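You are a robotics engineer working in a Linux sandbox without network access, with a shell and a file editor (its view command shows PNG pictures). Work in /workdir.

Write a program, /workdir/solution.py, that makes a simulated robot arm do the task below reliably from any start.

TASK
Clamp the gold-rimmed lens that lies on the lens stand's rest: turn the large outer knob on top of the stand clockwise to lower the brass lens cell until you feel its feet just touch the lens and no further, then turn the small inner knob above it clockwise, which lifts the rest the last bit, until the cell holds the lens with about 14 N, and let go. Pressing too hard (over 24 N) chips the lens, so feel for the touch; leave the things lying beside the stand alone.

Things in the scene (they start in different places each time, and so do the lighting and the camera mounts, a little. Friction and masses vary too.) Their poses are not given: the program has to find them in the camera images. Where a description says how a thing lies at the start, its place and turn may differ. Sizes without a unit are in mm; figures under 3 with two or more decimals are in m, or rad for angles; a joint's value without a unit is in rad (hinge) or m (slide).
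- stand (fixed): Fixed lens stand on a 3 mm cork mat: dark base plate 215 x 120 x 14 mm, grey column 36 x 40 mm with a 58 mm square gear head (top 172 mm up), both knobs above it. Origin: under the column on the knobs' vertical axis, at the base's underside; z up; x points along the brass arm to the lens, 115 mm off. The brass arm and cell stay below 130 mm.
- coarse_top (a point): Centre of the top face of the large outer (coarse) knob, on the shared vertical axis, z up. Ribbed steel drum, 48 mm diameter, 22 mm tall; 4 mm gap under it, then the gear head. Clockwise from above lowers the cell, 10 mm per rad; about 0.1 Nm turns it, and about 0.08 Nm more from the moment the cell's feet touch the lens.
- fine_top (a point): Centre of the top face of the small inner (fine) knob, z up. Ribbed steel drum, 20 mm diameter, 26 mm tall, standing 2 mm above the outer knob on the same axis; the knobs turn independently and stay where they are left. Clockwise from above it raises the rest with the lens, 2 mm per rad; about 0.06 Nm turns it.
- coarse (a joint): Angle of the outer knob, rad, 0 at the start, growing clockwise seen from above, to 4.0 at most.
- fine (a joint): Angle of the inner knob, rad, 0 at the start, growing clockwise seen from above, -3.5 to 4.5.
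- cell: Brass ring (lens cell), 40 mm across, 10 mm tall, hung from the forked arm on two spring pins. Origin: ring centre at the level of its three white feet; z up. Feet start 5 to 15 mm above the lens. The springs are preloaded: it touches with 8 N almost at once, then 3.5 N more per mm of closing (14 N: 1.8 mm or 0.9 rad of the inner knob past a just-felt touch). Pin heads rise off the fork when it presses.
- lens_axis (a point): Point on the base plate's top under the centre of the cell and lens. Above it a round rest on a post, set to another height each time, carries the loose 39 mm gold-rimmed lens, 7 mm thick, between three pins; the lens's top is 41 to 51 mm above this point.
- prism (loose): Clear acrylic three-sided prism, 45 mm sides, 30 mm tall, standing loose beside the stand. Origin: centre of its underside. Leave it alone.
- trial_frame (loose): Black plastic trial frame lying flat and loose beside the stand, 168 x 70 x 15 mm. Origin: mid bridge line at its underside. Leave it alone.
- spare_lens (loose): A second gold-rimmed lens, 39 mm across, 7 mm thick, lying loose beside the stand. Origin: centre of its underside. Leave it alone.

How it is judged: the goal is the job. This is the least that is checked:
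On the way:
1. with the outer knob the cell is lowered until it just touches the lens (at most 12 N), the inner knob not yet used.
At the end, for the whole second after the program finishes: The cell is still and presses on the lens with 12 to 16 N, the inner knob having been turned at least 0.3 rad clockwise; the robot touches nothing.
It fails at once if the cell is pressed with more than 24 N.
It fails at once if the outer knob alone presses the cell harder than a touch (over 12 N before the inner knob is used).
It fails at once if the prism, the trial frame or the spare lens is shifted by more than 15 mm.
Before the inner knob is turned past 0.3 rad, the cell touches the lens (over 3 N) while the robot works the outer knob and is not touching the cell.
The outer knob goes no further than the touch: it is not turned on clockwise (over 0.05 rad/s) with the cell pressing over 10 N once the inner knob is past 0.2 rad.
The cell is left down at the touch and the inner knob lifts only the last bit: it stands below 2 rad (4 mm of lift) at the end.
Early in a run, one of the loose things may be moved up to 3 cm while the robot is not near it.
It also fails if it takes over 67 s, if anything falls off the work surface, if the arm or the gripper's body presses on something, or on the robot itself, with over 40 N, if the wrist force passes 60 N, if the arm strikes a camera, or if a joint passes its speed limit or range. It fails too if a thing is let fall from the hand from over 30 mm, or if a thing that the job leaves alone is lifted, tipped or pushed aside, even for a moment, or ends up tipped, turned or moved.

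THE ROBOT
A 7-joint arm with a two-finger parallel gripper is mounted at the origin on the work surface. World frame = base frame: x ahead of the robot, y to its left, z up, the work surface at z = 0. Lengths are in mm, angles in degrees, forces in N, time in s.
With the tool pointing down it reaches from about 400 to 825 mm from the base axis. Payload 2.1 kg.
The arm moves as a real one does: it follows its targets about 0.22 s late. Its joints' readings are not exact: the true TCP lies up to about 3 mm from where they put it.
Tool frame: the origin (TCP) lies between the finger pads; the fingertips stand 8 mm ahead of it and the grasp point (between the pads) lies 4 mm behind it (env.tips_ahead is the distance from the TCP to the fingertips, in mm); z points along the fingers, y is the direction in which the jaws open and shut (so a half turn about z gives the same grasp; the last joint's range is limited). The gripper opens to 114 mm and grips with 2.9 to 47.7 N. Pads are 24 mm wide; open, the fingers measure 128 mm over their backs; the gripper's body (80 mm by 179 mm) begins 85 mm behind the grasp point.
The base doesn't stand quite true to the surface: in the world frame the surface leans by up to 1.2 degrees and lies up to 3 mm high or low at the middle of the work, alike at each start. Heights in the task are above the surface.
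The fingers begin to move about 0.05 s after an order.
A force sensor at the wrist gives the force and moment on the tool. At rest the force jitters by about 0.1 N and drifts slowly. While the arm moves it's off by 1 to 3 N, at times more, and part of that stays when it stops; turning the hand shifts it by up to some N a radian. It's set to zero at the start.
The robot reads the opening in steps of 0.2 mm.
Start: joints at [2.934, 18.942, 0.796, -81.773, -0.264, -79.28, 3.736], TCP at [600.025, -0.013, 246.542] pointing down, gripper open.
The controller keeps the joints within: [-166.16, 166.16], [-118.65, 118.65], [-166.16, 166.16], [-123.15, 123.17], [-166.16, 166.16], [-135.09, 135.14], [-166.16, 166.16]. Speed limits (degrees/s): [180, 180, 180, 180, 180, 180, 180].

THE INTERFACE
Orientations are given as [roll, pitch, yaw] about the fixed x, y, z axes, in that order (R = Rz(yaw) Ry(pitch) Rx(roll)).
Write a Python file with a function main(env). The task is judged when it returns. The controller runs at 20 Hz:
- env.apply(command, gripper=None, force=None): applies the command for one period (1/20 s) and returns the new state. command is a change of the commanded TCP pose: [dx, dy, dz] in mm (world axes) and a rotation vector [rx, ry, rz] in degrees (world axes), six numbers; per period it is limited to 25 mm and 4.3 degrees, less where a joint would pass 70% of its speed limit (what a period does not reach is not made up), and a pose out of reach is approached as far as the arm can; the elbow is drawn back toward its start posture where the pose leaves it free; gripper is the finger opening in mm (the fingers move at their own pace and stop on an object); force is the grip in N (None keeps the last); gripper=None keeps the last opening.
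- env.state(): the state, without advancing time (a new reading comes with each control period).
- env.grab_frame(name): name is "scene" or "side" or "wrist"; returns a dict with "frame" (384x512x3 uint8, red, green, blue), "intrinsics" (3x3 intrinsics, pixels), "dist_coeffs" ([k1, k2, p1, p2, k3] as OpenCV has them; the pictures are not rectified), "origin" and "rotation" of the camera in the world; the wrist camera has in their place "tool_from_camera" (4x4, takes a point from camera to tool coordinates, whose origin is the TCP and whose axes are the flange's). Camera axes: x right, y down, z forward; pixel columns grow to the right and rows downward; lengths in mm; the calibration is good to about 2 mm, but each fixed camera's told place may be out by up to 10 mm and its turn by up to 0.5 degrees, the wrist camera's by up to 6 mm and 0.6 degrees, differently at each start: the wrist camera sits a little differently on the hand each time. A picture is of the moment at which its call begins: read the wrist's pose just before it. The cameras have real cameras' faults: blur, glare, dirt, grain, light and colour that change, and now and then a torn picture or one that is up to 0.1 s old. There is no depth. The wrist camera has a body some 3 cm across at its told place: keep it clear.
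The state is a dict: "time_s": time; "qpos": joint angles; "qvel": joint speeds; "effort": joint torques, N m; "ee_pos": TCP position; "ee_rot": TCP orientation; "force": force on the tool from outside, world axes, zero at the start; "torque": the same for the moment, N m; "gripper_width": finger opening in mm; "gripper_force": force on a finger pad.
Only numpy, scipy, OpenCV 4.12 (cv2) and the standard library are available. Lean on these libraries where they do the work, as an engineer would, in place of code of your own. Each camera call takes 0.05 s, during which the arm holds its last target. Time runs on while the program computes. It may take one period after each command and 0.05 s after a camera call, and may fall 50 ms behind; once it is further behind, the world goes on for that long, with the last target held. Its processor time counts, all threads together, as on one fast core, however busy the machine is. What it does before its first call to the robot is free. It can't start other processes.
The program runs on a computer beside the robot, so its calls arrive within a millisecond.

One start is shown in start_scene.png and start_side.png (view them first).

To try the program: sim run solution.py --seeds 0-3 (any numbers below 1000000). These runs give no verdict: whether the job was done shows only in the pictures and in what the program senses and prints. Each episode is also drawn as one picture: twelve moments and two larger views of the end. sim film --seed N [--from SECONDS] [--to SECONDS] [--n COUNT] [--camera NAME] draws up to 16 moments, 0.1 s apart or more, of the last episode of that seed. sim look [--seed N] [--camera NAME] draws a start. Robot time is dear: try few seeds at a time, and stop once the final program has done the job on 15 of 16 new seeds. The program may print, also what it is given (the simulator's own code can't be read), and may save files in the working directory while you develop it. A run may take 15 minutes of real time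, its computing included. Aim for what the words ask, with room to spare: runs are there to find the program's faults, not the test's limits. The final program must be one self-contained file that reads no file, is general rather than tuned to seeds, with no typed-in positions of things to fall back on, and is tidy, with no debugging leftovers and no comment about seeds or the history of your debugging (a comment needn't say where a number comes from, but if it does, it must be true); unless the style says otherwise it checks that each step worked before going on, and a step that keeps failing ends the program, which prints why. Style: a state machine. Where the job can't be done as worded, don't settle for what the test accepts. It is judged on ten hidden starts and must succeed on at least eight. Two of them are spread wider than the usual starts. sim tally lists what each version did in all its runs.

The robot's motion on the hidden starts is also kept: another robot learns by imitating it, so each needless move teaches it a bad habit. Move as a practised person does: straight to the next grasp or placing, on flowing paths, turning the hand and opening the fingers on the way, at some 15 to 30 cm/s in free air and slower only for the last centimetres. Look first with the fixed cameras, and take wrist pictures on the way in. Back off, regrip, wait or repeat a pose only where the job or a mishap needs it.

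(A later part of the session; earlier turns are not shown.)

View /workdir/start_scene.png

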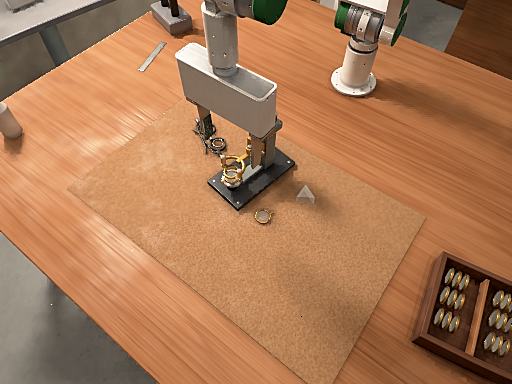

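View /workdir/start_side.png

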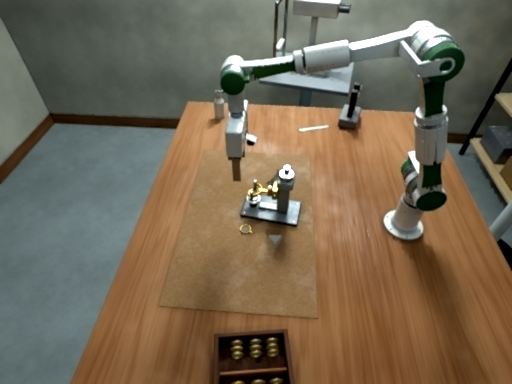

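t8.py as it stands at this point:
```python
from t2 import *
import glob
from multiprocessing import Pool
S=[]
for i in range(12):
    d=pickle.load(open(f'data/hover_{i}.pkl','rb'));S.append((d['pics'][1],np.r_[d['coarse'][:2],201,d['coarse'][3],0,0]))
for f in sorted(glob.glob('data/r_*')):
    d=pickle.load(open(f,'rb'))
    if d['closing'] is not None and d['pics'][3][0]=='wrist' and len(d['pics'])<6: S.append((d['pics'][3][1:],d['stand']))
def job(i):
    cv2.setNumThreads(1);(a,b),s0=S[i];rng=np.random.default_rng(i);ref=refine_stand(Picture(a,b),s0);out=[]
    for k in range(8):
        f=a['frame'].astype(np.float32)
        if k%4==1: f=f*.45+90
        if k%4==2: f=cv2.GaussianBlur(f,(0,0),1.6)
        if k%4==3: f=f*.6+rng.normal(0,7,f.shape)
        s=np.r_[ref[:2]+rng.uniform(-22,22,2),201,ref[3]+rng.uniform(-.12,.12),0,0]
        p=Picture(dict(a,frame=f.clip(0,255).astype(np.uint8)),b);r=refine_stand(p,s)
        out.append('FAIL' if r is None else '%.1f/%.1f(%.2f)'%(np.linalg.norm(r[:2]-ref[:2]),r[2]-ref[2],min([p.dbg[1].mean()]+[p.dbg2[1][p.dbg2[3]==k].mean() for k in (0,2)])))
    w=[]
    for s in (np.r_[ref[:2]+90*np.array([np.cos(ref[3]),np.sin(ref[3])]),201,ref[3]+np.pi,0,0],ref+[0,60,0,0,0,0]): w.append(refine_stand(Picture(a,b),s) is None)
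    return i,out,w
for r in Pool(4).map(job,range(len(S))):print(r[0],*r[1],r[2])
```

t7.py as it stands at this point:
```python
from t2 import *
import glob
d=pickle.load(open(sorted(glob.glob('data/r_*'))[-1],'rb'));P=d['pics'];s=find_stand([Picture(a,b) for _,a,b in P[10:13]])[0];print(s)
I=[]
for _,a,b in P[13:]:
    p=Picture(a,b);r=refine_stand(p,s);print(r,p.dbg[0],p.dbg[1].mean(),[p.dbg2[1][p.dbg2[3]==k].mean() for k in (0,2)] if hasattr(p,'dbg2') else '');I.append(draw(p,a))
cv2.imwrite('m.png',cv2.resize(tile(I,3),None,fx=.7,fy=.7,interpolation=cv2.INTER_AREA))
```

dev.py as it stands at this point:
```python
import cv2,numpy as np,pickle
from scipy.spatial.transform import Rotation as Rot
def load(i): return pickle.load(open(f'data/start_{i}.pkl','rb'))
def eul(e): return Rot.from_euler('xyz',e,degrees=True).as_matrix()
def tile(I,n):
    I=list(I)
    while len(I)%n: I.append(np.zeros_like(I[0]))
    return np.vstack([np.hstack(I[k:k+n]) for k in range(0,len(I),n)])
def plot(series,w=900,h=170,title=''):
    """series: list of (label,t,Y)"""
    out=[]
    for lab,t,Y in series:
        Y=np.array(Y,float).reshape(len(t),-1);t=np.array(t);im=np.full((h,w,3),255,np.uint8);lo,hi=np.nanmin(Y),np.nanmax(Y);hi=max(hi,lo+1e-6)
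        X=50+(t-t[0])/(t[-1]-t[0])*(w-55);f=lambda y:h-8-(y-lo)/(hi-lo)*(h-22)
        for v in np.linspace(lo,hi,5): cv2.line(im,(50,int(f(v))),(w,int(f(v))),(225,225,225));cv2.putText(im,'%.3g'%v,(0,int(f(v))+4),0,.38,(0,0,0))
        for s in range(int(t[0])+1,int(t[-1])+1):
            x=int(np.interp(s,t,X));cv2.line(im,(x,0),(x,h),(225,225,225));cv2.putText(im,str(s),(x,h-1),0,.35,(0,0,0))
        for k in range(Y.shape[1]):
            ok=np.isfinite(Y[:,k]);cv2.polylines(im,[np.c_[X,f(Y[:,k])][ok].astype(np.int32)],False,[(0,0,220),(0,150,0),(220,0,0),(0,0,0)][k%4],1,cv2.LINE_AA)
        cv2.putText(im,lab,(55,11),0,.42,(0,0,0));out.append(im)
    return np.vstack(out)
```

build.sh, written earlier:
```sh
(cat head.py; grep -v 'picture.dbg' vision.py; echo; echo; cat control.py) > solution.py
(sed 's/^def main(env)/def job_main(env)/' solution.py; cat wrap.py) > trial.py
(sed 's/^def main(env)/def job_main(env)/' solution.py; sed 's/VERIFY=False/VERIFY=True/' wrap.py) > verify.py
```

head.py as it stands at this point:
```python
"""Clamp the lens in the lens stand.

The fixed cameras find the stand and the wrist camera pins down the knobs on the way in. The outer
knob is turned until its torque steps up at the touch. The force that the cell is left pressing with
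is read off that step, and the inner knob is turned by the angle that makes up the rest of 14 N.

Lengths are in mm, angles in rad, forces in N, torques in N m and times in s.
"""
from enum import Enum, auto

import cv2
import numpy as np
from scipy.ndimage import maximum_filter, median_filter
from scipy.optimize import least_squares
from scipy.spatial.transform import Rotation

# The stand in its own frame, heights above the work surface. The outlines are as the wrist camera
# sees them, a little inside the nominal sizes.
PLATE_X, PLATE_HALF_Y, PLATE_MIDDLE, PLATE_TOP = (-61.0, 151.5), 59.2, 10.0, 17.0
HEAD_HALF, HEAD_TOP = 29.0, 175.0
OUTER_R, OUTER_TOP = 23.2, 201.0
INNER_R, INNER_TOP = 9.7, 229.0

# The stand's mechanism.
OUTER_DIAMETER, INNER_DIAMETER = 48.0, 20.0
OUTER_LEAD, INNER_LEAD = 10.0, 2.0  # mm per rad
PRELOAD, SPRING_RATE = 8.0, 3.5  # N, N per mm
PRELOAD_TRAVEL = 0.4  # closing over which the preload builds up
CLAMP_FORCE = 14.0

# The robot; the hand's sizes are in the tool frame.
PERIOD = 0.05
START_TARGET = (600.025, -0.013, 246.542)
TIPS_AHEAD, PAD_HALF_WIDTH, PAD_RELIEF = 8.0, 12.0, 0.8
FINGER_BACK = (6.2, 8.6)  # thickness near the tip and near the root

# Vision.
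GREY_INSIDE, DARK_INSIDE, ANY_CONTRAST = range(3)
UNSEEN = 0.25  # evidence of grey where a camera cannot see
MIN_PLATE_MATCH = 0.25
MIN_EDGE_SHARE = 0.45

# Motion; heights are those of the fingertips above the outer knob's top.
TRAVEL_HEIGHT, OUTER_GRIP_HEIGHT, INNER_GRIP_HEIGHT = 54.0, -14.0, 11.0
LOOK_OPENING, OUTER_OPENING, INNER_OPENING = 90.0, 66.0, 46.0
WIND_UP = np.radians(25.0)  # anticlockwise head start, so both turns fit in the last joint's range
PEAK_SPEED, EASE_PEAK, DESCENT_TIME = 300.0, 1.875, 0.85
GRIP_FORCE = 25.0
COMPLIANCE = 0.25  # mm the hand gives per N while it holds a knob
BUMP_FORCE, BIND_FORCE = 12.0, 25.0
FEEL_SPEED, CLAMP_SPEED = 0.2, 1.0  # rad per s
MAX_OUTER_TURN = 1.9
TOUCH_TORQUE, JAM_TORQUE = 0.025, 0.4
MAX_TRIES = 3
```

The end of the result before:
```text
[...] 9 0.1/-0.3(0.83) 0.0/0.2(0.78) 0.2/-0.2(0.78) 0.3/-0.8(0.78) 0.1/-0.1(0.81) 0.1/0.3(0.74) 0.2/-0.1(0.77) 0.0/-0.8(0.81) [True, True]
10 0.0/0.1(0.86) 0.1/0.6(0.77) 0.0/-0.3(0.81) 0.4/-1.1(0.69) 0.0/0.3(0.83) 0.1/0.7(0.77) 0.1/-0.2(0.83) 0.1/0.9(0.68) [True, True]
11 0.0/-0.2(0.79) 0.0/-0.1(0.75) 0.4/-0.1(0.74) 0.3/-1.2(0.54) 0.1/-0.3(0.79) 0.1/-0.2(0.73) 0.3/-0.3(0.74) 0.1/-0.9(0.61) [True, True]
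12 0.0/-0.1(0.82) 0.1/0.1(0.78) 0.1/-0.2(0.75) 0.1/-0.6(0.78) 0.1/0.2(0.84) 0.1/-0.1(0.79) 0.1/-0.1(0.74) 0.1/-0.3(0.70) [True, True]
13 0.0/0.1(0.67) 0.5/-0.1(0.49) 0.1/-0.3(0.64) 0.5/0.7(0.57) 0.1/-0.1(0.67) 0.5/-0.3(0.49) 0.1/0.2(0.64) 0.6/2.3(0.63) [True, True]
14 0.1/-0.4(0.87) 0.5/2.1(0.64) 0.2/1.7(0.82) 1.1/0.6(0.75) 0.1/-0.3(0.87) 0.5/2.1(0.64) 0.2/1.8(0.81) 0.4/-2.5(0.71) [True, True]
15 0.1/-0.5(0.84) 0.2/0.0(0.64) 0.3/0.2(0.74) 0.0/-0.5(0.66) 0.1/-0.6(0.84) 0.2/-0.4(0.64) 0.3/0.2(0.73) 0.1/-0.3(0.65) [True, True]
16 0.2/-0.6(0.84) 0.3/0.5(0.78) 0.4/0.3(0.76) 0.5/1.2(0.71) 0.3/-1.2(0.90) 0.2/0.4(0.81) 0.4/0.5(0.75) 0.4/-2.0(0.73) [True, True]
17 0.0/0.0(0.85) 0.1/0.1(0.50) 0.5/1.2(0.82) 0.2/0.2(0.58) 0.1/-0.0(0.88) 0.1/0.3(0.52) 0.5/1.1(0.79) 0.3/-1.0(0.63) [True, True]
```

```bash
cd /workdir; sed -i 's/MIN_EDGE_SHARE = 0.45/MIN_EDGE_SHARE = 0.4/' head.py; OMP_NUM_THREADS=1 python3 t8.py | grep -c 'True, True'; sh build.sh; cat solution.py; awk 'length>120' solution.py
```

```text
18
"""Clamp the lens in the lens stand.

The fixed cameras find the stand and the wrist camera pins down the knobs on the way in. The outer
knob is turned until its torque steps up at the touch. The force that the cell is left pressing with
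is read off that step, and the inner knob is turned by the angle that makes up the rest of 14 N.

Lengths are in mm, angles in rad, forces in N, torques in N m and times in s.
"""
from enum import Enum, auto

import cv2
import numpy as np
from scipy.ndimage import maximum_filter, median_filter
from scipy.optimize import least_squares
from scipy.spatial.transform import Rotation

# The stand in its own frame, heights above the work surface. The outlines are as the wrist camera
# sees them, a little inside the nominal sizes.
PLATE_X, PLATE_HALF_Y, PLATE_MIDDLE, PLATE_TOP = (-61.0, 151.5), 59.2, 10.0, 17.0
HEAD_HALF, HEAD_TOP = 29.0, 175.0
OUTER_R, OUTER_TOP = 23.2, 201.0
INNER_R, INNER_TOP = 9.7, 229.0

# The stand's mechanism.
OUTER_DIAMETER, INNER_DIAMETER = 48.0, 20.0
OUTER_LEAD, INNER_LEAD = 10.0, 2.0  # mm per rad
PRELOAD, SPRING_RATE = 8.0, 3.5  # N, N per mm
PRELOAD_TRAVEL = 0.4  # closing over which the preload builds up
CLAMP_FORCE = 14.0

# The robot; the hand's sizes are in the tool frame.
PERIOD = 0.05
START_TARGET = (600.025, -0.013, 246.542)
TIPS_AHEAD, PAD_HALF_WIDTH, PAD_RELIEF = 8.0, 12.0, 0.8
FINGER_BACK = (6.2, 8.6)  # thickness near the tip and near the root

# Vision.
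GREY_INSIDE, DARK_INSIDE, ANY_CONTRAST = range(3)
UNSEEN = 0.25  # evidence of grey where a camera cannot see
MIN_PLATE_MATCH = 0.25
MIN_EDGE_SHARE = 0.4

# Motion; heights are those of the fingertips above the outer knob's top.
TRAVEL_HEIGHT, OUTER_GRIP_HEIGHT, INNER_GRIP_HEIGHT = 54.0, -14.0, 11.0
LOOK_OPENING, OUTER_OPENING, INNER_OPENING = 90.0, 66.0, 46.0
WIND_UP = np.radians(25.0)  # anticlockwise head start, so both turns fit in the last joint's range
PEAK_SPEED, EASE_PEAK, DESCENT_TIME = 300.0, 1.875, 0.85
GRIP_FORCE = 25.0
COMPLIANCE = 0.25  # mm the hand gives per N while it holds a knob
BUMP_FORCE, BIND_FORCE = 12.0, 25.0
FEEL_SPEED, CLAMP_SPEED = 0.2, 1.0  # rad per s
MAX_OUTER_TURN = 1.9
TOUCH_TORQUE, JAM_TORQUE = 0.025, 0.4
MAX_TRIES = 3


# ---------------------------------------------------------------- geometry

def rpy(angles):
    return Rotation.from_euler("xyz", angles, degrees=True)


def pose(position, rotation):
    matrix = np.eye(4)
    matrix[:3, :3], matrix[:3, 3] = rotation.as_matrix(), position
    return matrix


def transform(matrix, points):
    return points @ matrix[:3, :3].T + matrix[:3, 3]


def lattice(*axes):
    """Every combination of the given values, one per row."""
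    return np.stack(np.meshgrid(*axes, indexing="ij"), axis=-1).reshape(-1, len(axes)).astype(float)


def stand_frame(stand):
    """World from stand. stand = (x, y, z of the outer knob's top centre, yaw, lean x, lean y)."""
    rotation = Rotation.from_euler("zxy", stand[3:])
    return pose(stand[:3] - rotation.apply([0.0, 0.0, OUTER_TOP]), rotation)


def line(start, end, outward, count):
    """An edge is an array of rows (point, tangent, outward direction)."""
    points = np.linspace(start, end, count)
    tangent = (points[-1] - points[0]) / np.linalg.norm(points[-1] - points[0])
    return np.stack(np.broadcast_arrays(points, tangent, np.array(outward, float)), axis=1)


def circle(radius, z, count):
    angle = np.linspace(0.0, 2 * np.pi, count, endpoint=False)
    outward = np.column_stack([np.cos(angle), np.sin(angle), np.zeros(count)])
    return np.stack([radius * outward + [0, 0, z], np.cross([0, 0, 1], outward), outward], axis=1)


def rectangle(xs, half_y, z, spacing):
    (x0, x1), corner = xs, 6.0
    long, short = int((x1 - x0) / spacing), int(2 * half_y / spacing)
    sides = [line([x0 + corner, s * half_y, z], [x1 - corner, s * half_y, z], [0, s, 0], long) for s in (-1, 1)]
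    ends = [line([x, corner - half_y, z], [x, half_y - corner, z], [s, 0, 0], short) for s, x in ((-1, x0), (1, x1))]
    return np.concatenate(sides + ends)


# Convex solids, slightly oversize, for what the stand's upper parts hide.
INNER_KNOB = np.concatenate([circle(INNER_R + 1.5, z, 12)[:, 0] for z in (OUTER_TOP, INNER_TOP)])
OUTER_KNOB = np.concatenate([circle(OUTER_R + 2, z, 16)[:, 0] for z in (HEAD_TOP, OUTER_TOP)])
HEAD = lattice(*[(-HEAD_HALF - 2, HEAD_HALF + 2)] * 2, (HEAD_TOP - 30, HEAD_TOP))


# ---------------------------------------------------------------- pictures

def sample(image, pixels):
    grid = pixels.reshape(-1, pixels.shape[-2], 2).astype(np.float32)
    values = cv2.remap(image, grid, None, cv2.INTER_LINEAR, borderMode=cv2.BORDER_REPLICATE)
    return values.reshape(pixels.shape[:-1])


class Picture:
    """A rectified picture with the poses of its camera and of the tool."""

    def __init__(self, shot, state):
        self.intrinsics = np.array(shot["intrinsics"], float)
        self.tool = pose(state["ee_pos"], rpy(state["ee_rot"]))
        self.opening = state["gripper_width"]
        self.on_wrist = "tool_from_camera" in shot
        if self.on_wrist:
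            self.camera = self.tool @ np.array(shot["tool_from_camera"], float)
        else:
            self.camera = pose(shot["origin"], rpy(shot["rotation"]))
        rgb = cv2.undistort(shot["frame"], self.intrinsics, np.array(shot["dist_coeffs"], float))
        red, green, blue = cv2.split(cv2.GaussianBlur(rgb.astype(np.float32), (0, 0), 0.8) + 10.0)
        self.greyness = np.log(blue / red)  # high on steel and paint, low on cork, wood and brass
        light = cv2.blur(green, (41, 41))
        self.tint, self.brightness = (blue - red) / light, green / light  # linear, so edges stay in place

    def project(self, points, frame=np.eye(4)):
        """Pixels of points given in `frame`."""
        rays = transform(np.linalg.solve(self.camera, frame), points) @ self.intrinsics.T
        return rays[..., :2] / rays[..., 2:]

    def covered(self, solids, frame):
        """Mask of the pixels that convex solids cover."""
        mask = np.zeros(self.greyness.shape, np.uint8)
        for corners in solids:
            cv2.fillConvexPoly(mask, cv2.convexHull(self.project(corners, frame).round().astype(np.int32)), 1)
        return mask

    def outline(self, edges, frame):
        """Pixels and outward unit normals of model edges."""
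        pixels = self.project(edges[:, 0], frame)
        tangent = self.project(edges[:, 0] + edges[:, 1], frame) - pixels
        outward = self.project(edges[:, 0] + edges[:, 2], frame) - pixels
        normals = tangent[:, ::-1] * [1, -1] / np.linalg.norm(tangent, axis=1, keepdims=True)
        return pixels, normals * np.sign(np.sum(normals * outward, axis=1, keepdims=True))

    def contrast(self, pixels, normals, kinds):
        """Edge strength, 0 to 1, across `normals`; the last pixel axis but one runs over the edge points."""
        grey, bright = (sample(image, pixels - normals) - sample(image, pixels + normals)
                        for image in (self.tint, self.brightness))
        step = np.select([kinds == GREY_INSIDE, kinds == DARK_INSIDE],
                         [grey, grey - 0.5 * bright], np.hypot(grey, 0.7 * bright)).clip(0.0)
        return step / (step + 0.2)


def grey_evidence(picture):
    """Per pixel: near 1 on grey parts, 0 on cork or wood, below 0 on brass, UNSEEN behind the hand."""
    small = cv2.resize(picture.greyness, None, fx=0.125, fy=0.125, interpolation=cv2.INTER_AREA)
    background = cv2.resize(median_filter(small, 31 if picture.on_wrist else 15), picture.greyness.shape[::-1])
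    evidence = np.clip((picture.greyness - background) / 0.35, -1.0, 1.0)
    hand = [lattice((-13, 13), side * (picture.opening / 2 + np.array([-1, 10])), (-90, 9)) for side in (-1, 1)]
    hand.append(lattice((-45, 45), (-95, 95), (-130 if picture.on_wrist else -200, -85)))
    evidence[picture.covered(hand, picture.tool) > 0] = UNSEEN
    evidence[[0, -1]] = evidence[:, [0, -1]] = UNSEEN
    return evidence


def grey_silhouette(picture, stand):
    """How grey each pixel should be with the stand at this pose."""
    plate = lattice(PLATE_X, (-PLATE_HALF_Y, PLATE_HALF_Y), (PLATE_MIDDLE,))
    brass = [lattice((25, 90), (-12, 12), (80, 115)), lattice((85, 130), (-32, 32), (70, 100))]
    tower = [lattice((-18, 18), (-20, 20), (PLATE_TOP, HEAD_TOP)), HEAD, OUTER_KNOB, INNER_KNOB]
    plate, brass, tower = (picture.covered(part, stand_frame(stand)) for part in ([plate], brass, tower))
    return np.maximum(plate * (1.0 - 0.7 * brass), tower)


def find_stand(pictures):
    """The stand's rough pose, either way round with the likelier first; empty if it is not seen."""
    cell, reach, slack = 4.0, 36, 1
    xs, ys = np.arange(200, 1000, cell), np.arange(-460, 460, cell)
    plane = np.dstack([*np.meshgrid(xs, ys), np.full((len(ys), len(xs)), PLATE_MIDDLE)])
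    evidence = {picture: grey_evidence(picture) for picture in pictures}
    plans = [sample(grey, picture.project(plane)) for picture, grey in evidence.items()]

    # Match the base plate's outline in the plan views, which may disagree by `slack` cells.
    u, v = np.meshgrid(*[np.arange(-reach, reach + 1) * cell] * 2)
    matches = []
    for yaw in np.radians(np.arange(-90, 90, 5)):
        along, across = u * np.cos(yaw) + v * np.sin(yaw), v * np.cos(yaw) - u * np.sin(yaw)
        beyond = np.maximum(abs(along) - np.ptp(PLATE_X) / 2, abs(across) - PLATE_HALF_Y)
        inner, outer = (beyond < 0) & (beyond > -20), (beyond > 0) & (beyond < 20)
        template = (inner / inner.sum() - outer / outer.sum()).astype(np.float32)
        scores = [cv2.matchTemplate(plan, template, cv2.TM_CCORR) for plan in plans]
        total = np.mean([maximum_filter(score, 2 * slack + 1) + score for score in scores], axis=0) / 2
        _, score, _, (i, j) = cv2.minMaxLoc(total)
        matches.append((score, yaw, xs[i + reach], ys[j + reach]))
    score, yaw, x, y = max(matches)
    if score < MIN_PLATE_MATCH:
        return []

    # The outline fits either way round; the column's silhouette tells the ends apart.
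    offset = np.mean(PLATE_X)
    poses = [np.array([x - offset * np.cos(a), y - offset * np.sin(a), OUTER_TOP, a, 0.0, 0.0])
             for a in (yaw, yaw + np.pi)]
    votes = []
    for picture, grey in evidence.items():
        difference = grey_silhouette(picture, poses[0]) - grey_silhouette(picture, poses[1])
        votes.append(np.sum(difference * (grey - 0.5) * (grey != UNSEEN)) / (abs(difference).sum() + 1.0))
    return poses if sum(votes) > 0 else poses[::-1]


def fit_edges(picture, edges, kinds, frame_of, start, prior, spread, trials):
    """Lay model edges on the picture's: the best of `trials`, then robust least squares.

    Returns the parameters of `frame_of` and, per edge point, whether the picture bears it out.
    """
    pixels, normals = picture.outline(edges[::2], frame_of(start))
    slopes = np.array([picture.project(edges[::2, 0], frame_of(start + step * 0.01)) - pixels
                       for step in np.eye(len(start))]) / 0.01
    moved = pixels + np.tensordot(trials, slopes, 1)
    params = start + trials[picture.contrast(moved, normals, kinds[::2]).sum(axis=1).argmax()]

    for window in (4.0, 2.5, 1.5):
        pixels, normals = picture.outline(edges, frame_of(params))
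        shifts = np.arange(-window, window + 0.1, 0.25)
        strength = picture.contrast(pixels + shifts[:, None, None] * normals, normals, kinds)
        peak = strength.argmax(axis=0)
        seen = (peak > 0) & (peak < len(shifts) - 1) & (strength.max(axis=0) > 0.2)
        found = pixels + shifts[peak, None] * normals

        def misses(p):
            return np.sum((picture.project(edges[:, 0], frame_of(p)) - found) * normals, axis=1)

        params = least_squares(lambda p: np.r_[misses(p)[seen] / (0.4 * window), (p - prior) / spread],
                               params, loss="cauchy", x_scale=spread, max_nfev=6).x
    return params, seen & (abs(misses(params)) < 1.2)


def correct_mount(picture):
    """Move the wrist camera to where the fingers' outline puts it; False if they are not made out."""
    edges = []
    for side in (-1, 1):
        def point(x, behind_face, z):
            return [x, side * (picture.opening / 2 + behind_face), z]

        half, (tip_back, root_back) = PAD_HALF_WIDTH, FINGER_BACK
        edges += [line(point(2 - half, PAD_RELIEF, TIPS_AHEAD), point(half - 2, PAD_RELIEF, TIPS_AHEAD), [0, -side, 0], 20),
                  line(point(-half, PAD_RELIEF, 5), point(-half, PAD_RELIEF, -40), [-1, 0, 0], 20),
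                  line(point(half, tip_back, 2), point(half, root_back, -50), [0, side, 0], 30)]
    edges = np.concatenate(edges)

    def hand_frame(p):
        return picture.tool @ pose(p[:3], Rotation.from_euler("z", p[3]))

    steps = np.arange(-9, 9.1, 1.5)
    trials = lattice(steps, steps, steps[::2], [0])
    fit, agrees = fit_edges(picture, edges, np.full(len(edges), DARK_INSIDE), hand_frame,
                            np.zeros(4), np.zeros(4), np.array([4.0, 4.0, 4.0, 0.01]), trials)
    picture.camera = picture.tool @ np.linalg.solve(hand_frame(fit), picture.camera)
    return agrees.mean() > MIN_EDGE_SHARE


def refine_stand(picture, stand):
    """The stand's pose from a wrist picture taken above the knobs, or None."""
    if not correct_mount(picture):
        return None
    parts = [(circle(INNER_R, INNER_TOP, 40), ANY_CONTRAST, []),
             (circle(OUTER_R, OUTER_TOP, 80), ANY_CONTRAST, [INNER_KNOB]),
             (rectangle(PLATE_X, PLATE_HALF_Y, PLATE_TOP, 5.0), GREY_INSIDE, [INNER_KNOB, OUTER_KNOB, HEAD])]
    frame = stand_frame(stand)
    edges, kinds = [], []
    for part, kind, in_front in parts:
        hidden = picture.covered(in_front, frame)
        hidden[[0, -1]] = hidden[:, [0, -1]] = 1
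        edges.append(part[sample(hidden, picture.project(part[:, 0], frame)) == 0])
        kinds += [kind] * len(edges[-1])
    edges, kinds = np.concatenate(edges), np.array(kinds)

    prior = np.array([*stand[:2], OUTER_TOP, stand[3], 0.0, 0.0])
    spread = np.array([30.0, 30.0, 4.0, 0.2, 0.015, 0.015])
    far, near, leans = np.arange(-35, 35.1, 2.5), np.arange(-3, 3.1, 1.5), np.arange(-0.024, 0.025, 0.006)
    for trials in (lattice(far, far, [0], np.arange(-2, 3) * 0.045, [0], [0]),
                   lattice(near, near, [0], [0], leans, leans)):
        stand, agrees = fit_edges(picture, edges, kinds, stand_frame, stand, prior, spread, trials)
    good = all(agrees[kinds == kind].mean() > MIN_EDGE_SHARE for kind in (ANY_CONTRAST, GREY_INSIDE))
    return stand if good else None


# ---------------------------------------------------------------- the arm

class Failure(Exception):
    """The job cannot go on."""


def ease(share):
    """Minimum-jerk progress; its peak rate is EASE_PEAK times the mean."""
    share = np.clip(share, 0.0, 1.0)
    return share ** 3 * (10.0 - 15.0 * share + 6.0 * share ** 2)


def increments(duration):
    return np.diff(ease(np.linspace(0.0, 1.0, max(1, round(duration / PERIOD)) + 1)))


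class Arm:
    """Keeps the commanded pose and opening. Free moves are strokes that overlap and add up."""

    def __init__(self, env):
        self.env = env
        self.state = env.state()
        self.target, self.attitude = np.array(START_TARGET), rpy([180.0, 0.0, 0.0])
        self.opening = self.state["gripper_width"]
        self.plan = np.zeros((0, 7))  # per coming period: shift, rotation vector, change of opening
        self.force_zero = np.zeros(3)

    @property
    def position(self):
        return np.array(self.state["ee_pos"])

    @property
    def rotation(self):
        return rpy(self.state["ee_rot"])

    @property
    def force(self):
        return np.array(self.state["force"]) - self.force_zero

    @property
    def twist(self):
        """Clockwise torque given to a knob, plus a steady offset: wrist sensor and last joint averaged."""
        sensed = -self.rotation.apply([0.0, 0.0, 1.0]) @ self.state["torque"]
        return (sensed + self.state["effort"][-1]) / 2

    def turned_since(self, rotation):
        """Clockwise turn of the hand."""
        return (rotation.inv() * self.rotation).as_rotvec()[2]

    def picture(self, camera):
        state = self.env.state()
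        return Picture(self.env.grab_frame(camera), state)

    def step(self, shift=(0.0, 0.0, 0.0), turn=(0.0, 0.0, 0.0)):
        self.state = self.env.apply([*shift, *np.degrees(turn)], gripper=self.opening, force=GRIP_FORCE)
        self.target = self.target + shift
        self.attitude = Rotation.from_rotvec(turn) * self.attitude

    def destination(self):
        return self.target + self.plan[:, :3].sum(axis=0)

    def stroke(self, duration, shift=(0.0, 0.0, 0.0), attitude=None, opening=None):
        """Add a smooth move, starting now, to those under way."""
        turn = np.zeros(3) if attitude is None else (attitude * self.attitude.inv()).as_rotvec()
        widen = 0.0 if opening is None else opening - self.opening
        steps = np.outer(increments(duration), [*shift, *turn, widen])
        self.plan = np.pad(self.plan, ((0, max(0, len(steps) - len(self.plan))), (0, 0)))
        self.plan[:len(steps)] += steps

    def cancel(self):
        self.plan = self.plan[:0]

    def follow(self, duration=None):
        """Run the strokes for `duration`, or to their end. False on a bump."""
        for _ in range(len(self.plan) if duration is None else min(len(self.plan), round(duration / PERIOD))):
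            move, self.plan = self.plan[0], self.plan[1:]
            self.opening += move[6]
            self.step(move[:3], move[3:6])
            if np.linalg.norm(self.force) > BUMP_FORCE:
                self.cancel()
                return False
        return True

    def arrive(self, within):
        """Finish the strokes and let the arm get `within` of its target's height. False if it does not."""
        if not self.follow():
            return False
        for _ in range(20):
            if np.linalg.norm(self.force) > BUMP_FORCE:
                break
            if abs(self.position[2] - self.target[2]) < within:
                return True
            self.step()
        return False

    def grip(self, diameter):
        """Close the fingers; True once they hold something of that size."""
        self.opening = diameter - 15.0
        self.force_zero = np.array(self.state["force"])
        for _ in range(25):
            before = self.state["gripper_width"]
            self.step()
            if abs(self.state["gripper_width"] - before) < 0.3 and self.state["gripper_force"] > GRIP_FORCE / 2:
                return self.holds(diameter)
        return False

    def holds(self, diameter):
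        return abs(self.state["gripper_width"] - diameter) < 2.5

    def release(self, opening):
        held, self.opening = self.state["gripper_width"], opening
        for _ in range(20):
            self.step()
            if self.state["gripper_width"] > min(held + 2.0, opening - 1.0):
                return
        raise Failure("the fingers do not open")

    def turn_knob(self, angle, diameter):
        """One period's clockwise turn of the held knob, giving way so that it bears no side load."""
        self.step(self.position + COMPLIANCE * self.force - self.target, self.attitude.apply([0.0, 0.0, angle]))
        if not self.holds(diameter):
            raise Failure("the knob slipped out of the fingers")
        if np.linalg.norm(self.force) > BIND_FORCE or self.twist > JAM_TORQUE:
            raise Failure("the knob binds")


# ---------------------------------------------------------------- the job

def cell_force(closing):
    """Force on the lens at `closing` mm past the point where the preload is reached."""
    return np.where(closing > 0, PRELOAD + SPRING_RATE * closing, PRELOAD * (1 + closing / PRELOAD_TRAVEL)).clip(0.0)


def fit_touch(angles, torques):
    """The outer knob's angle at which the preload was reached, and the share of the step that was seen."""
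    recent = angles > max(angles[-1] - 0.25, 0.03)
    angles, torques = angles[recent], torques[recent]
    knees = angles[-1] + np.arange(-0.15, 0.03, 0.001)
    rises = cell_force((angles - knees[:, None]) * OUTER_LEAD) * OUTER_LEAD / 1000
    best = np.var(torques - rises, axis=1).argmin()
    return knees[best], np.polyfit(rises[best], torques, 1)[0]


class State(Enum):
    LOCATE = auto()
    APPROACH = auto()
    SIGHT = auto()
    GRIP_OUTER = auto()
    BACK_OFF = auto()
    FEEL_TOUCH = auto()
    CHECK_TOUCH = auto()
    GRIP_INNER = auto()
    CLAMP = auto()
    LEAVE = auto()
    DONE = auto()


class Job:
    """The state machine: each state is the method of its name, and returns the next state."""

    def __init__(self, env):
        self.arm = Arm(env)
        self.setbacks = dict.fromkeys(State, 0)
        self.state = State.LOCATE
        self.stand = None
        self.unconfirmed = None  # a rough pose that the wrist camera did not bear out
        self.outer_start = None  # the hand's rotation when it gripped the outer knob
        self.readings = []  # (angle, torque) of the outer knob
        self.closing = None  # how far the outer knob left the cell past the preload

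    def run(self):
        try:
            while self.state is not State.DONE:
                self.state = getattr(self, self.state.name.lower())()
        except Failure as failure:
            print(f"Stopped in {self.state.name}: {failure}.")
            self.arm.opening = LOOK_OPENING
            for _ in range(10):
                self.arm.step()

    def retry(self, reason, state):
        self.setbacks[self.state] += 1
        if self.setbacks[self.state] >= MAX_TRIES:
            raise Failure(f"{reason} ({MAX_TRIES} tries)")
        print(f"{self.state.name}: {reason}; trying again.")
        return state

    def on_axis(self, height):
        """The TCP position that puts the fingertips on the knobs' axis, `height` above the outer knob."""
        return transform(stand_frame(self.stand), np.array([0.0, 0.0, OUTER_TOP + height + TIPS_AHEAD]))

    def lift_to(self, height):
        """The shift along the knobs' axis that brings the fingertips to `height`."""
        axis = stand_frame(self.stand)[:3, 2]
        return axis * (axis @ (self.on_axis(height) - self.arm.destination()))

    def grip_attitude(self):
        heading = np.arctan2(self.stand[1], self.stand[0]) + WIND_UP
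        return Rotation.from_euler("xy", self.stand[4:]) * Rotation.from_euler("xz", [np.pi, heading])

    def note_outer(self):
        self.readings.append((self.arm.turned_since(self.outer_start), self.arm.twist))
        return np.array(self.readings).T

    def locate(self):
        poses = find_stand([self.arm.picture(camera) for camera in ("scene", "side", "wrist")])
        if not poses:
            return self.retry("the cameras do not show the stand", State.LOCATE)
        tried = self.unconfirmed is not None and np.cos(poses[0][3] - self.unconfirmed[3]) > 0
        self.stand, self.unconfirmed = poses[1 if tried else 0], None
        return State.APPROACH

    def approach(self):
        """Rise clear of the inner knob, swing over it and curve into the descent."""
        arm = self.arm
        arm.stroke(0.4, self.lift_to(TRAVEL_HEIGHT))
        swing = self.on_axis(TRAVEL_HEIGHT) - arm.destination()
        duration = max(0.7, EASE_PEAK * np.linalg.norm(swing) / PEAK_SPEED)
        arm.stroke(duration, swing, self.grip_attitude())
        arm.stroke(0.6, opening=LOOK_OPENING)
        if arm.follow(duration - 0.05):
            arm.stroke(DESCENT_TIME, self.lift_to(OUTER_GRIP_HEIGHT))
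            if arm.follow(0.25):  # the arm runs late, so this is where it is slowest
                return State.SIGHT
        raise Failure("the hand met something on the way to the stand")

    def sight(self):
        for _ in range(3):
            stand = refine_stand(self.arm.picture("wrist"), self.stand)
            if stand is not None:
                self.stand = stand
                return State.GRIP_OUTER
        self.arm.cancel()
        self.unconfirmed = self.stand
        return self.retry("the wrist camera does not make out the knobs", State.LOCATE)

    def grip_outer(self):
        """Steer the descent onto the knob as sighted, and close on it."""
        arm = self.arm
        arm.stroke(0.35, self.on_axis(OUTER_GRIP_HEIGHT) - arm.destination(), self.grip_attitude())
        arm.stroke(0.7, opening=OUTER_OPENING)
        if not arm.arrive(3.0):
            return self.retry("the fingers met something on the way down", State.BACK_OFF)
        if not arm.grip(OUTER_DIAMETER):
            return self.retry("the fingers missed the outer knob", State.BACK_OFF)
        self.outer_start = arm.rotation
        return State.FEEL_TOUCH

    def back_off(self):
        """Go back up, to look again."""
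        arm = self.arm
        arm.step(np.clip(arm.position - arm.target, -20.0, 20.0))
        arm.release(LOOK_OPENING)
        for shift in np.outer(increments(0.7), self.lift_to(TRAVEL_HEIGHT)):
            arm.step(shift)
        if not arm.arrive(2.0):
            raise Failure("the hand did not get clear of the knobs")
        return State.LOCATE

    def feel_touch(self):
        """Turn the outer knob steadily until its torque rises above that of the stretch just passed."""
        speed = 0.0
        while True:
            speed = min(FEEL_SPEED, speed + FEEL_SPEED / 3)
            self.arm.turn_knob(speed * PERIOD, OUTER_DIAMETER)
            angles, torques = self.note_outer()
            free = torques[(angles > max(angles[-1] - 0.25, 0.03)) & (angles < angles[-1] - 0.05)]
            if len(free) >= 4 and torques[-2:].mean() - np.median(free) > TOUCH_TORQUE:
                return State.CHECK_TOUCH
            if angles[-1] > MAX_OUTER_TURN or len(angles) > 1.5 * MAX_OUTER_TURN / (FEEL_SPEED * PERIOD):
                raise Failure("no touch was felt over the cell's whole travel")

    def check_touch(self):
        """While the knob comes to rest, see that the torque follows the springs' curve."""
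        for _ in range(7):
            self.arm.turn_knob(0.0, OUTER_DIAMETER)
            angles, torques = self.note_outer()
        knee, share = fit_touch(angles, torques)
        self.closing = (angles[-1] - knee) * OUTER_LEAD
        force = float(cell_force(self.closing))
        if share < 0.5 or force < PRELOAD / 2:
            return self.retry("the rise in torque was not the touch", State.FEEL_TOUCH)
        print(f"Touch after {angles[-1]:.2f} rad of the outer knob, at about {force:.1f} N.")
        return State.GRIP_INNER

    def grip_inner(self):
        arm = self.arm
        arm.release(OUTER_OPENING)
        arm.stroke(0.35, self.lift_to(INNER_GRIP_HEIGHT))
        if not arm.arrive(6.0):
            raise Failure("the fingers did not get clear of the outer knob")
        if not arm.grip(INNER_DIAMETER):
            return self.retry("the fingers missed the inner knob", State.GRIP_INNER)
        return State.CLAMP

    def clamp(self):
        arm = self.arm
        goal = ((CLAMP_FORCE - PRELOAD) / SPRING_RATE - self.closing) / INNER_LEAD
        start = arm.rotation
        needed = goal - (start.inv() * arm.attitude).as_rotvec()[2]
        for angle in needed * increments(EASE_PEAK * goal / CLAMP_SPEED):
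            arm.turn_knob(angle, INNER_DIAMETER)
        for _ in range(20):
            if abs(arm.turned_since(start) - goal) < 0.015:
                print(f"Inner knob turned {arm.turned_since(start):.2f} rad, for about {CLAMP_FORCE:.0f} N.")
                return State.LEAVE
            arm.turn_knob(0.0, INNER_DIAMETER)
        raise Failure("the inner knob did not reach its angle")

    def leave(self):
        arm = self.arm
        arm.release(INNER_OPENING)
        arm.stroke(0.5, self.lift_to(TRAVEL_HEIGHT))
        if not arm.arrive(3.0):
            raise Failure("the hand did not get clear of the knobs")
        return State.DONE


def main(env):
    Job(env).run()
        edges += [line(point(2 - half, PAD_RELIEF, TIPS_AHEAD), point(half - 2, PAD_RELIEF, TIPS_AHEAD), [0, -side, 0], 20),
```

```bash
cd /workdir; python3 - <<'E'
s=open('control.py').read()
s=s.replace('''    def turned_since''','''    def tare(self):
        """Take the present force as zero: the sensor drifts as the hand moves and turns."""
        self.force_zero = np.array(self.state["force"])

    def turned_since''')
s=s.replace('''15.0
        self.force_zero = np.array(self.state["force"])''','''15.0
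        self.tare()''')
s=s.replace('''opening - 1.0):
                return''','''opening - 1.0):
                self.tare()
                return''')
s=s.replace('''            arm.step(shift)
''','''            arm.step(shift)
        arm.tare()
''')
open('control.py','w').write(s)
s=open('vision.py').read()
i=s.index("    edges = []\n    for side");j=s.index("    def hand_frame")
s=s[:i]+'''    half, face = PAD_HALF_WIDTH, picture.opening / 2 + PAD_RELIEF
    tip_back, root_back = picture.opening / 2 + np.array(FINGER_BACK)
    finger = np.concatenate([line([2 - half, face, TIPS_AHEAD], [half - 2, face, TIPS_AHEAD], [0, -1, 0], 20),
                             line([-half, face, 5], [-half, face, -40], [-1, 0, 0], 20),
                             line([half, tip_back, 2], [half, root_back, -50], [0, 1, 0], 30)])
    edges = np.concatenate([finger * [1, -1, 1], finger])

'''+s[j:]
open('vision.py','w').write(s)
s=open('head.py').read()
s=s.replace('''The fixed cameras find the stand and the wrist camera pins down the knobs on the way in. The outer
knob is turned until its torque steps up at the touch. The force that the cell is left pressing with
is read off that step, and the inner knob is turned by the angle that makes up the rest of 14 N.''','''One look with all cameras finds the stand, and a wrist picture on the way in pins down the knobs. The
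outer knob is turned until its torque steps up at the touch. The force that the cell is left pressing
with is read off that step, and the inner knob is turned by the angle that makes up the rest of 14 N.''')
open('head.py','w').write(s)
E
sh build.sh; python3 t7.py | cut -c1-60; sim run solution.py --seeds 1000-1015 | grep -v 'drawn\|printed'
```

```text
[588.81 -82.62 201.     0.52   0.     0.  ]
[590.96 -87.98 199.06   0.52   0.02  -0.  ] [ 0.75  3.33 -2.
[590.89 -87.93 199.32   0.52   0.01  -0.  ] [ 0.78  3.32 -2.
[590.77 -88.   199.04   0.52   0.01  -0.  ] [ 0.76  3.32 -2.
seed 1000: ran (13.94 s, 0.14 s of it while the program computed)
  peaks (forces smoothed over 0.04 s; joint_speed as a share of its limit): {'wrist_N': 4.23, 'joint_speed': 0.3}
    Touch after 1.29 rad of the outer knob, at about 8.6 N.
    Inner knob turned 0.76 rad, for about 14 N.
seed 1001: ran (12.2 s, 0.15 s of it while the program computed)
  peaks (forces smoothed over 0.04 s; joint_speed as a share of its limit): {'wrist_N': 5.15, 'joint_speed': 0.3}
    Touch after 0.94 rad of the outer knob, at about 8.7 N.
    Inner knob turned 0.74 rad, for about 14 N.
seed 1002: ran (15.09 s, 0.19 s of it while the program computed)
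  peaks (forces smoothed over 0.04 s; joint_speed as a share of its limit): {'wrist_N': 3.99, 'joint_speed': 0.3}
    Touch after 1.38 rad of the outer knob, at about 8.7 N.
    Inner knob turned 0.74 rad, for about 14 N.
seed 1003: ran (13.57 s, 0.07 s of it while the program computed)
  peaks (forces smoothed over 0.04 s; joint_speed as a share of its limit): {'wrist_N': 5.07, 'joint_speed': 0.31}
    Touch after 1.23 rad of the outer knob, at about 8.7 N.
    Inner knob turned 0.75 rad, for about 14 N.
seed 1004: ran (14.62 s, 0.07 s of it while the program computed)
  peaks (forces smoothed over 0.04 s; joint_speed as a share of its limit): {'wrist_N': 5.07, 'joint_speed': 0.31}
    Touch after 1.45 rad of the outer knob, at about 8.8 N.
    Inner knob turned 0.73 rad, for about 14 N.
seed 1005: ran (14.82 s, 0.12 s of it while the program computed)
  peaks (forces smoothed over 0.04 s; joint_speed as a share of its limit): {'wrist_N': 4.88, 'joint_speed': 0.29}
    Touch after 1.41 rad of the outer knob, at about 8.7 N.
    Inner knob turned 0.74 rad, for about 14 N.
seed 1006: ran (13.35 s, 0.05 s of it while the program computed)
  peaks (forces smoothed over 0.04 s; joint_speed as a share of its limit): {'wrist_N': 4.18, 'joint_speed': 0.3}
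    Touch after 1.17 rad of the outer knob, at about 8.8 N.
    Inner knob turned 0.74 rad, for about 14 N.
seed 1007: ran (13.35 s, 0.05 s of it while the program computed)
  peaks (forces smoothed over 0.04 s; joint_speed as a share of its limit): {'wrist_N': 5.18, 'joint_speed': 0.29}
    Touch after 1.12 rad of the outer knob, at about 8.7 N.
    Inner knob turned 0.74 rad, for about 14 N.
seed 1008: ran (13.25 s, 0.05 s of it while the program computed)
  peaks (forces smoothed over 0.04 s; joint_speed as a share of its limit): {'wrist_N': 5.12, 'joint_speed': 0.3}
    Touch after 1.17 rad of the outer knob, at about 8.6 N.
    Inner knob turned 0.76 rad, for about 14 N.
seed 1009: ran (12.4 s)
  peaks (forces smoothed over 0.04 s; joint_speed as a share of its limit): {'wrist_N': 6.46, 'joint_speed': 0.31}
    Touch after 1.01 rad of the outer knob, at about 8.7 N.
    Inner knob turned 0.75 rad, for about 14 N.
seed 1010: ran (13.47 s, 0.07 s of it while the program computed)
  peaks (forces smoothed over 0.04 s; joint_speed as a share of its limit): {'wrist_N': 3.37, 'joint_speed': 0.3}
    Touch after 1.16 rad of the outer knob, at about 8.6 N.
    Inner knob turned 0.77 rad, for about 14 N.
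seed 1011: ran (13.15 s, 0.05 s of it while the program computed)
  peaks (forces smoothed over 0.04 s; joint_speed as a share of its limit): {'wrist_N': 5.48, 'joint_speed': 0.31}
    Touch after 1.15 rad of the outer knob, at about 8.5 N.
    Inner knob turned 0.77 rad, for about 14 N.
seed 1012: ran (12.25 s)
  peaks (forces smoothed over 0.04 s; joint_speed as a share of its limit): {'wrist_N': 5.79, 'joint_speed': 0.3}
    Touch after 1.00 rad of the outer knob, at about 8.9 N.
    Inner knob turned 0.72 rad, for about 14 N.
seed 1013: ran (12.6 s, 0.05 s of it while the program computed)
  peaks (forces smoothed over 0.04 s; joint_speed as a share of its limit): {'wrist_N': 5.97, 'joint_speed': 0.31}
    Touch after 1.05 rad of the outer knob, at about 8.7 N.
    Inner knob turned 0.74 rad, for about 14 N.
seed 1014: ran (11.11 s, 0.16 s of it while the program computed)
  peaks (forces smoothed over 0.04 s; joint_speed as a share of its limit): {'wrist_N': 5.44, 'joint_speed': 0.31}
    Touch after 0.73 rad of the outer knob, at about 8.8 N.
    Inner knob turned 0.73 rad, for about 14 N.
seed 1015: ran (13.89 s, 0.14 s of it while the program computed)
  peaks (forces smoothed over 0.04 s; joint_speed as a share of its limit): {'wrist_N': 4.51, 'joint_speed': 0.3}
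    Touch after 1.23 rad of the outer knob, at about 8.9 N.
    Inner knob turned 0.71 rad, for about 14 N.
16 run
```

```bash
cd /workdir; ls pics | grep _1000; python3 -c "
from dev import *
import glob
F=[glob.glob(f'pics/film_*_{s}.png')[0] for s in range(1000,1016)]
cv2.imwrite('m.png',tile([cv2.resize(cv2.imread(f)[675:,:600],None,fx=.75,fy=.75,interpolation=cv2.INTER_AREA) for f in F],4));cv2.imwrite('m2.png',cv2.imread(F[2]))"; sim tally; grep -n 'dbg\|seed\|pickle' solution.py
```

View /workdir/m.png

View /workdir/m2.png

```text
film_71_1000.png
version 1, grab.py: 2 runs, on seeds 0-1; peak wrist force 1 N, highest fall 0 mm, largest shift of a thing to be left alone 0 mm
version 2, grab.py: 30 runs, on seeds 2-31; peak wrist force 1 N, highest fall 0 mm, largest shift of a thing to be left alone 0 mm
version 3, hover.py: 12 runs, on seeds 0-11; peak wrist force 1 N, highest fall 0 mm, largest shift of a thing to be left alone 0 mm
version 4, probe.py: 3 runs, on seeds 0-2; peak wrist force 8 N, highest fall 0 mm, largest shift of a thing to be left alone 0 mm
version 5, verify.py: 3 runs, on seeds 3-5; peak wrist force 5 N, highest fall 0 mm, largest shift of a thing to be left alone 2 mm
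version 6, trial.py: 3 runs, on seeds 6-8; peak wrist force 6 N, highest fall 0 mm, largest shift of a thing to be left alone 2 mm
version 7, trial.py: 1 runs, on seeds 8; peak wrist force 4 N, highest fall 0 mm, largest shift of a thing to be left alone 2 mm
version 8, inject.py: 1 runs, on seeds 9; peak wrist force 23 N, highest fall 0 mm, largest shift of a thing to be left alone 1 mm
version 9, solution.py as it stands: 16 runs, on seeds 1000-1015; peak wrist force 6 N, highest fall 0 mm, largest shift of a thing to be left alone 2 mm
```

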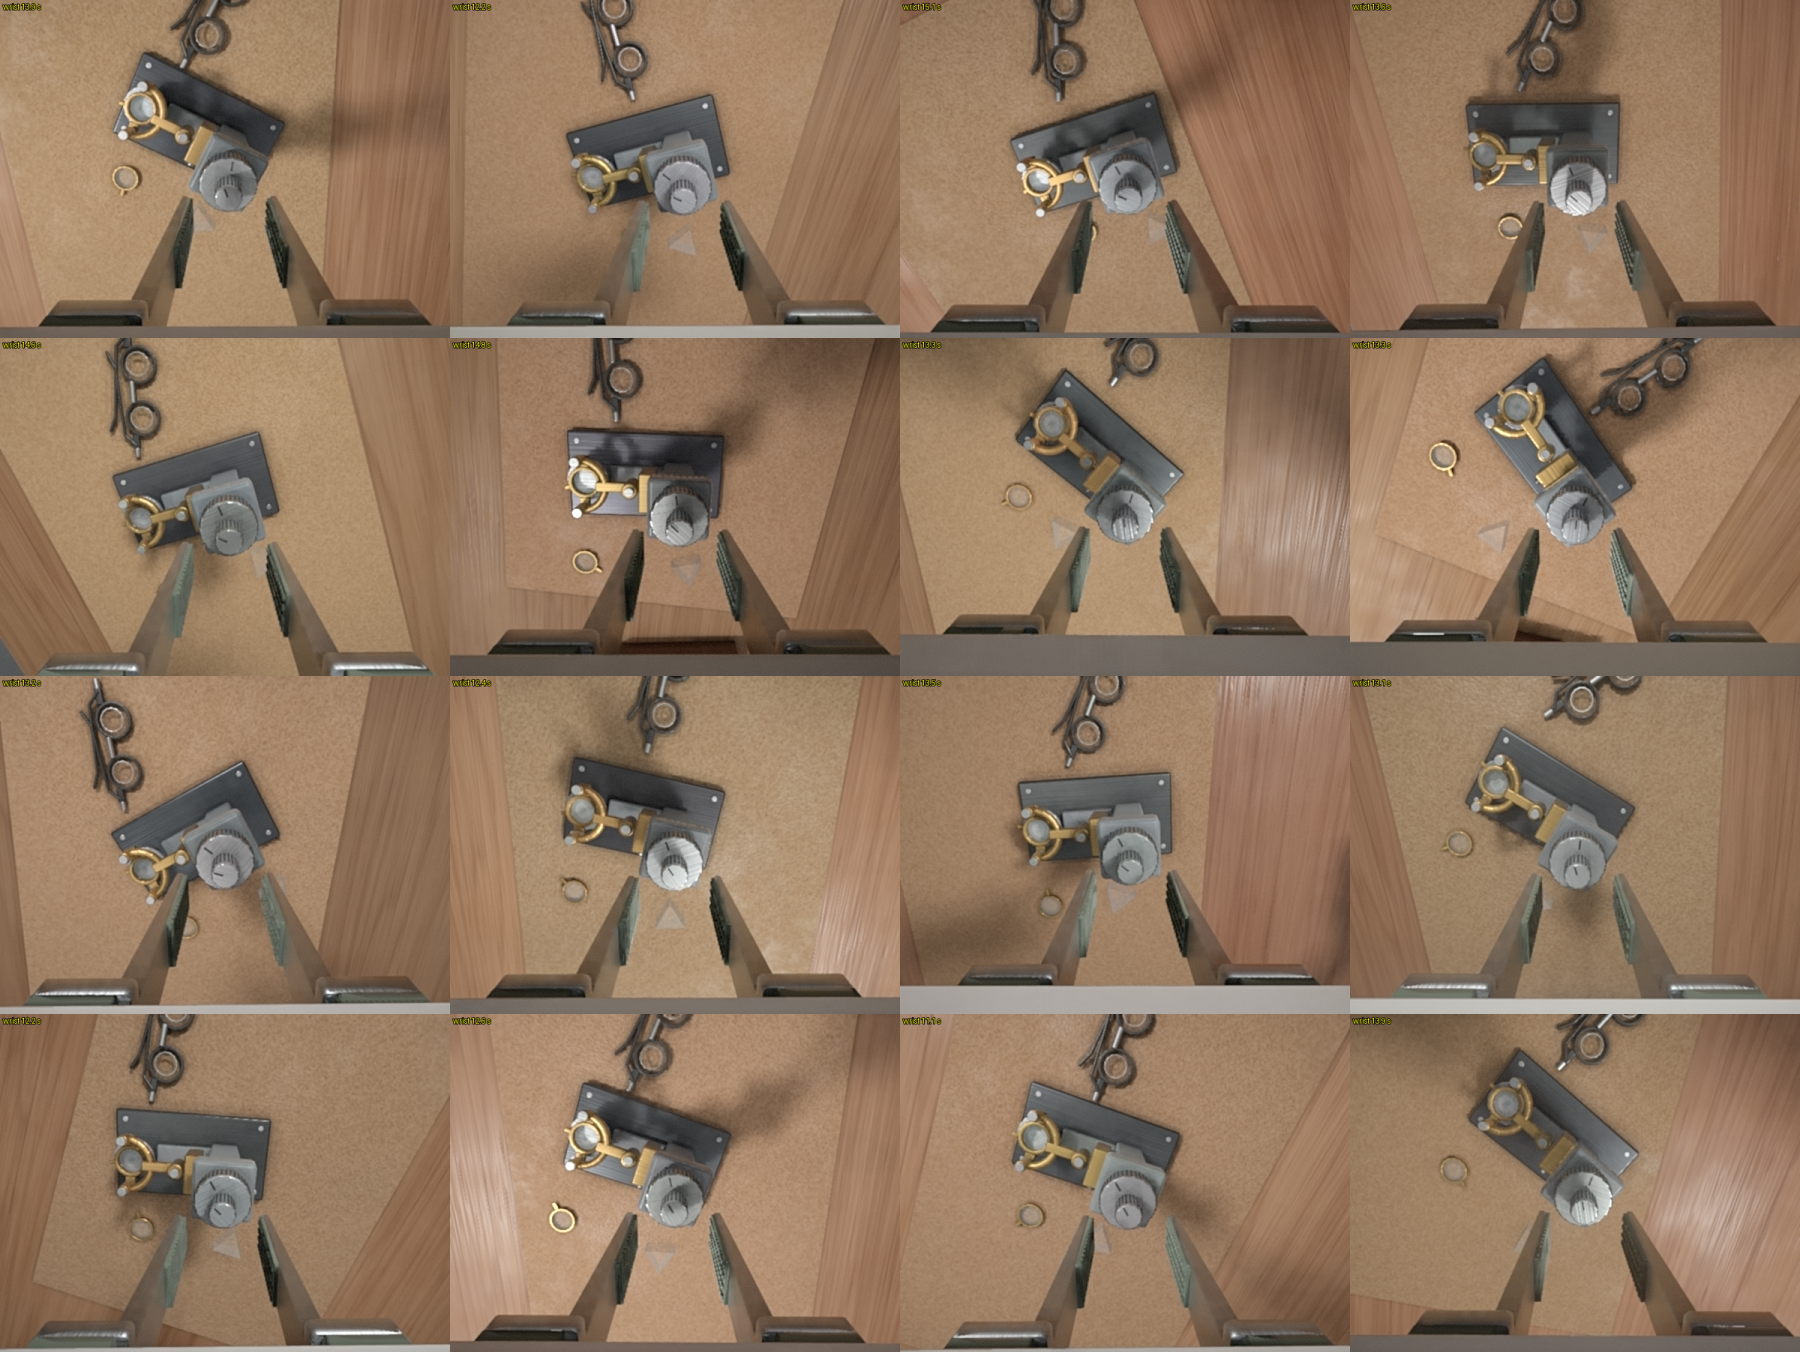

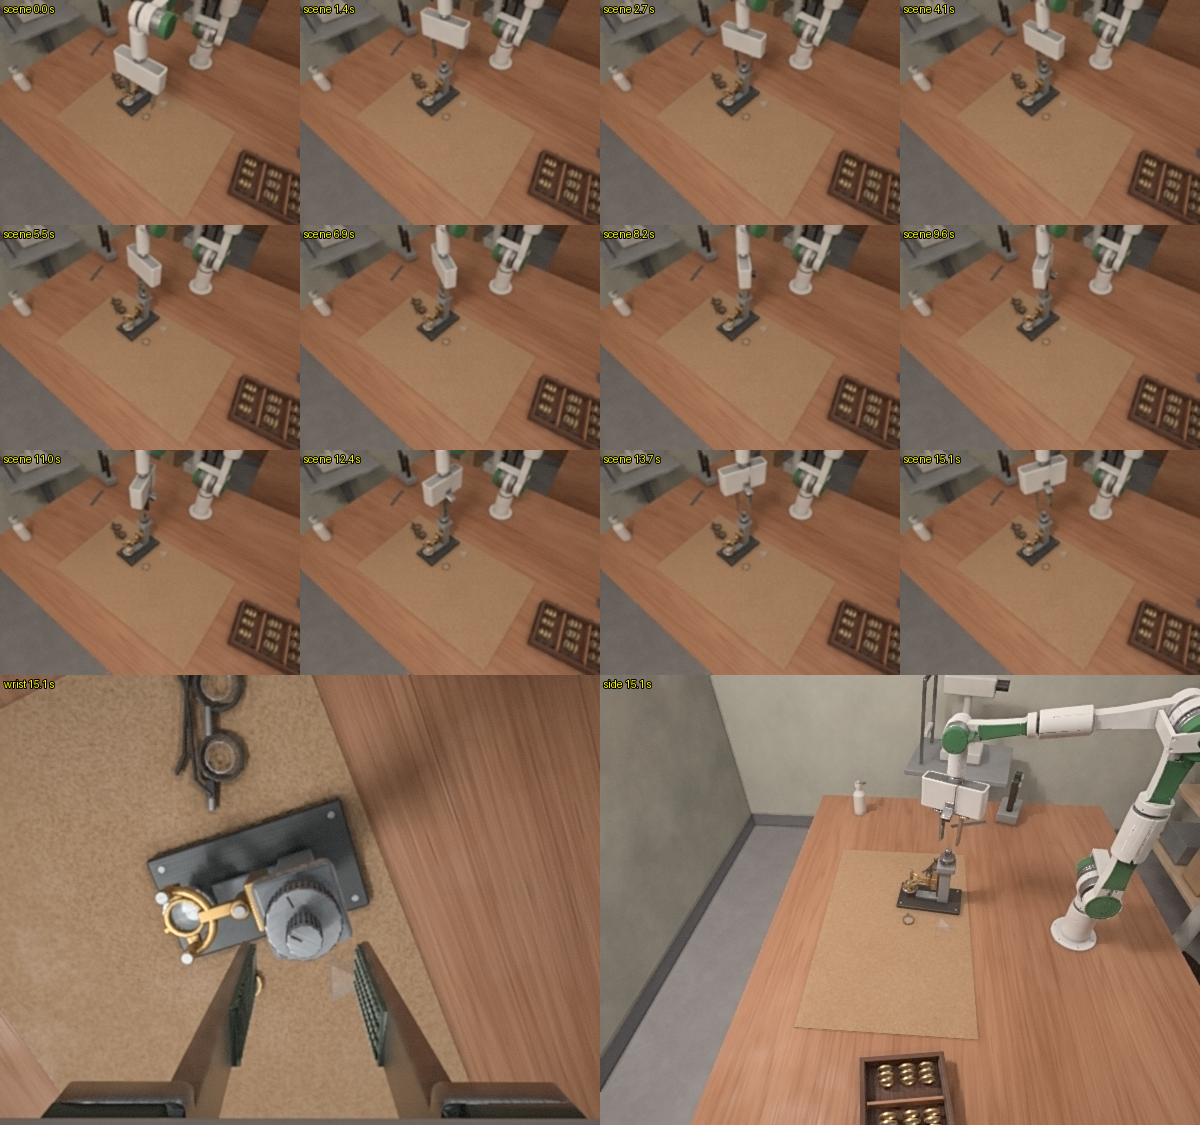

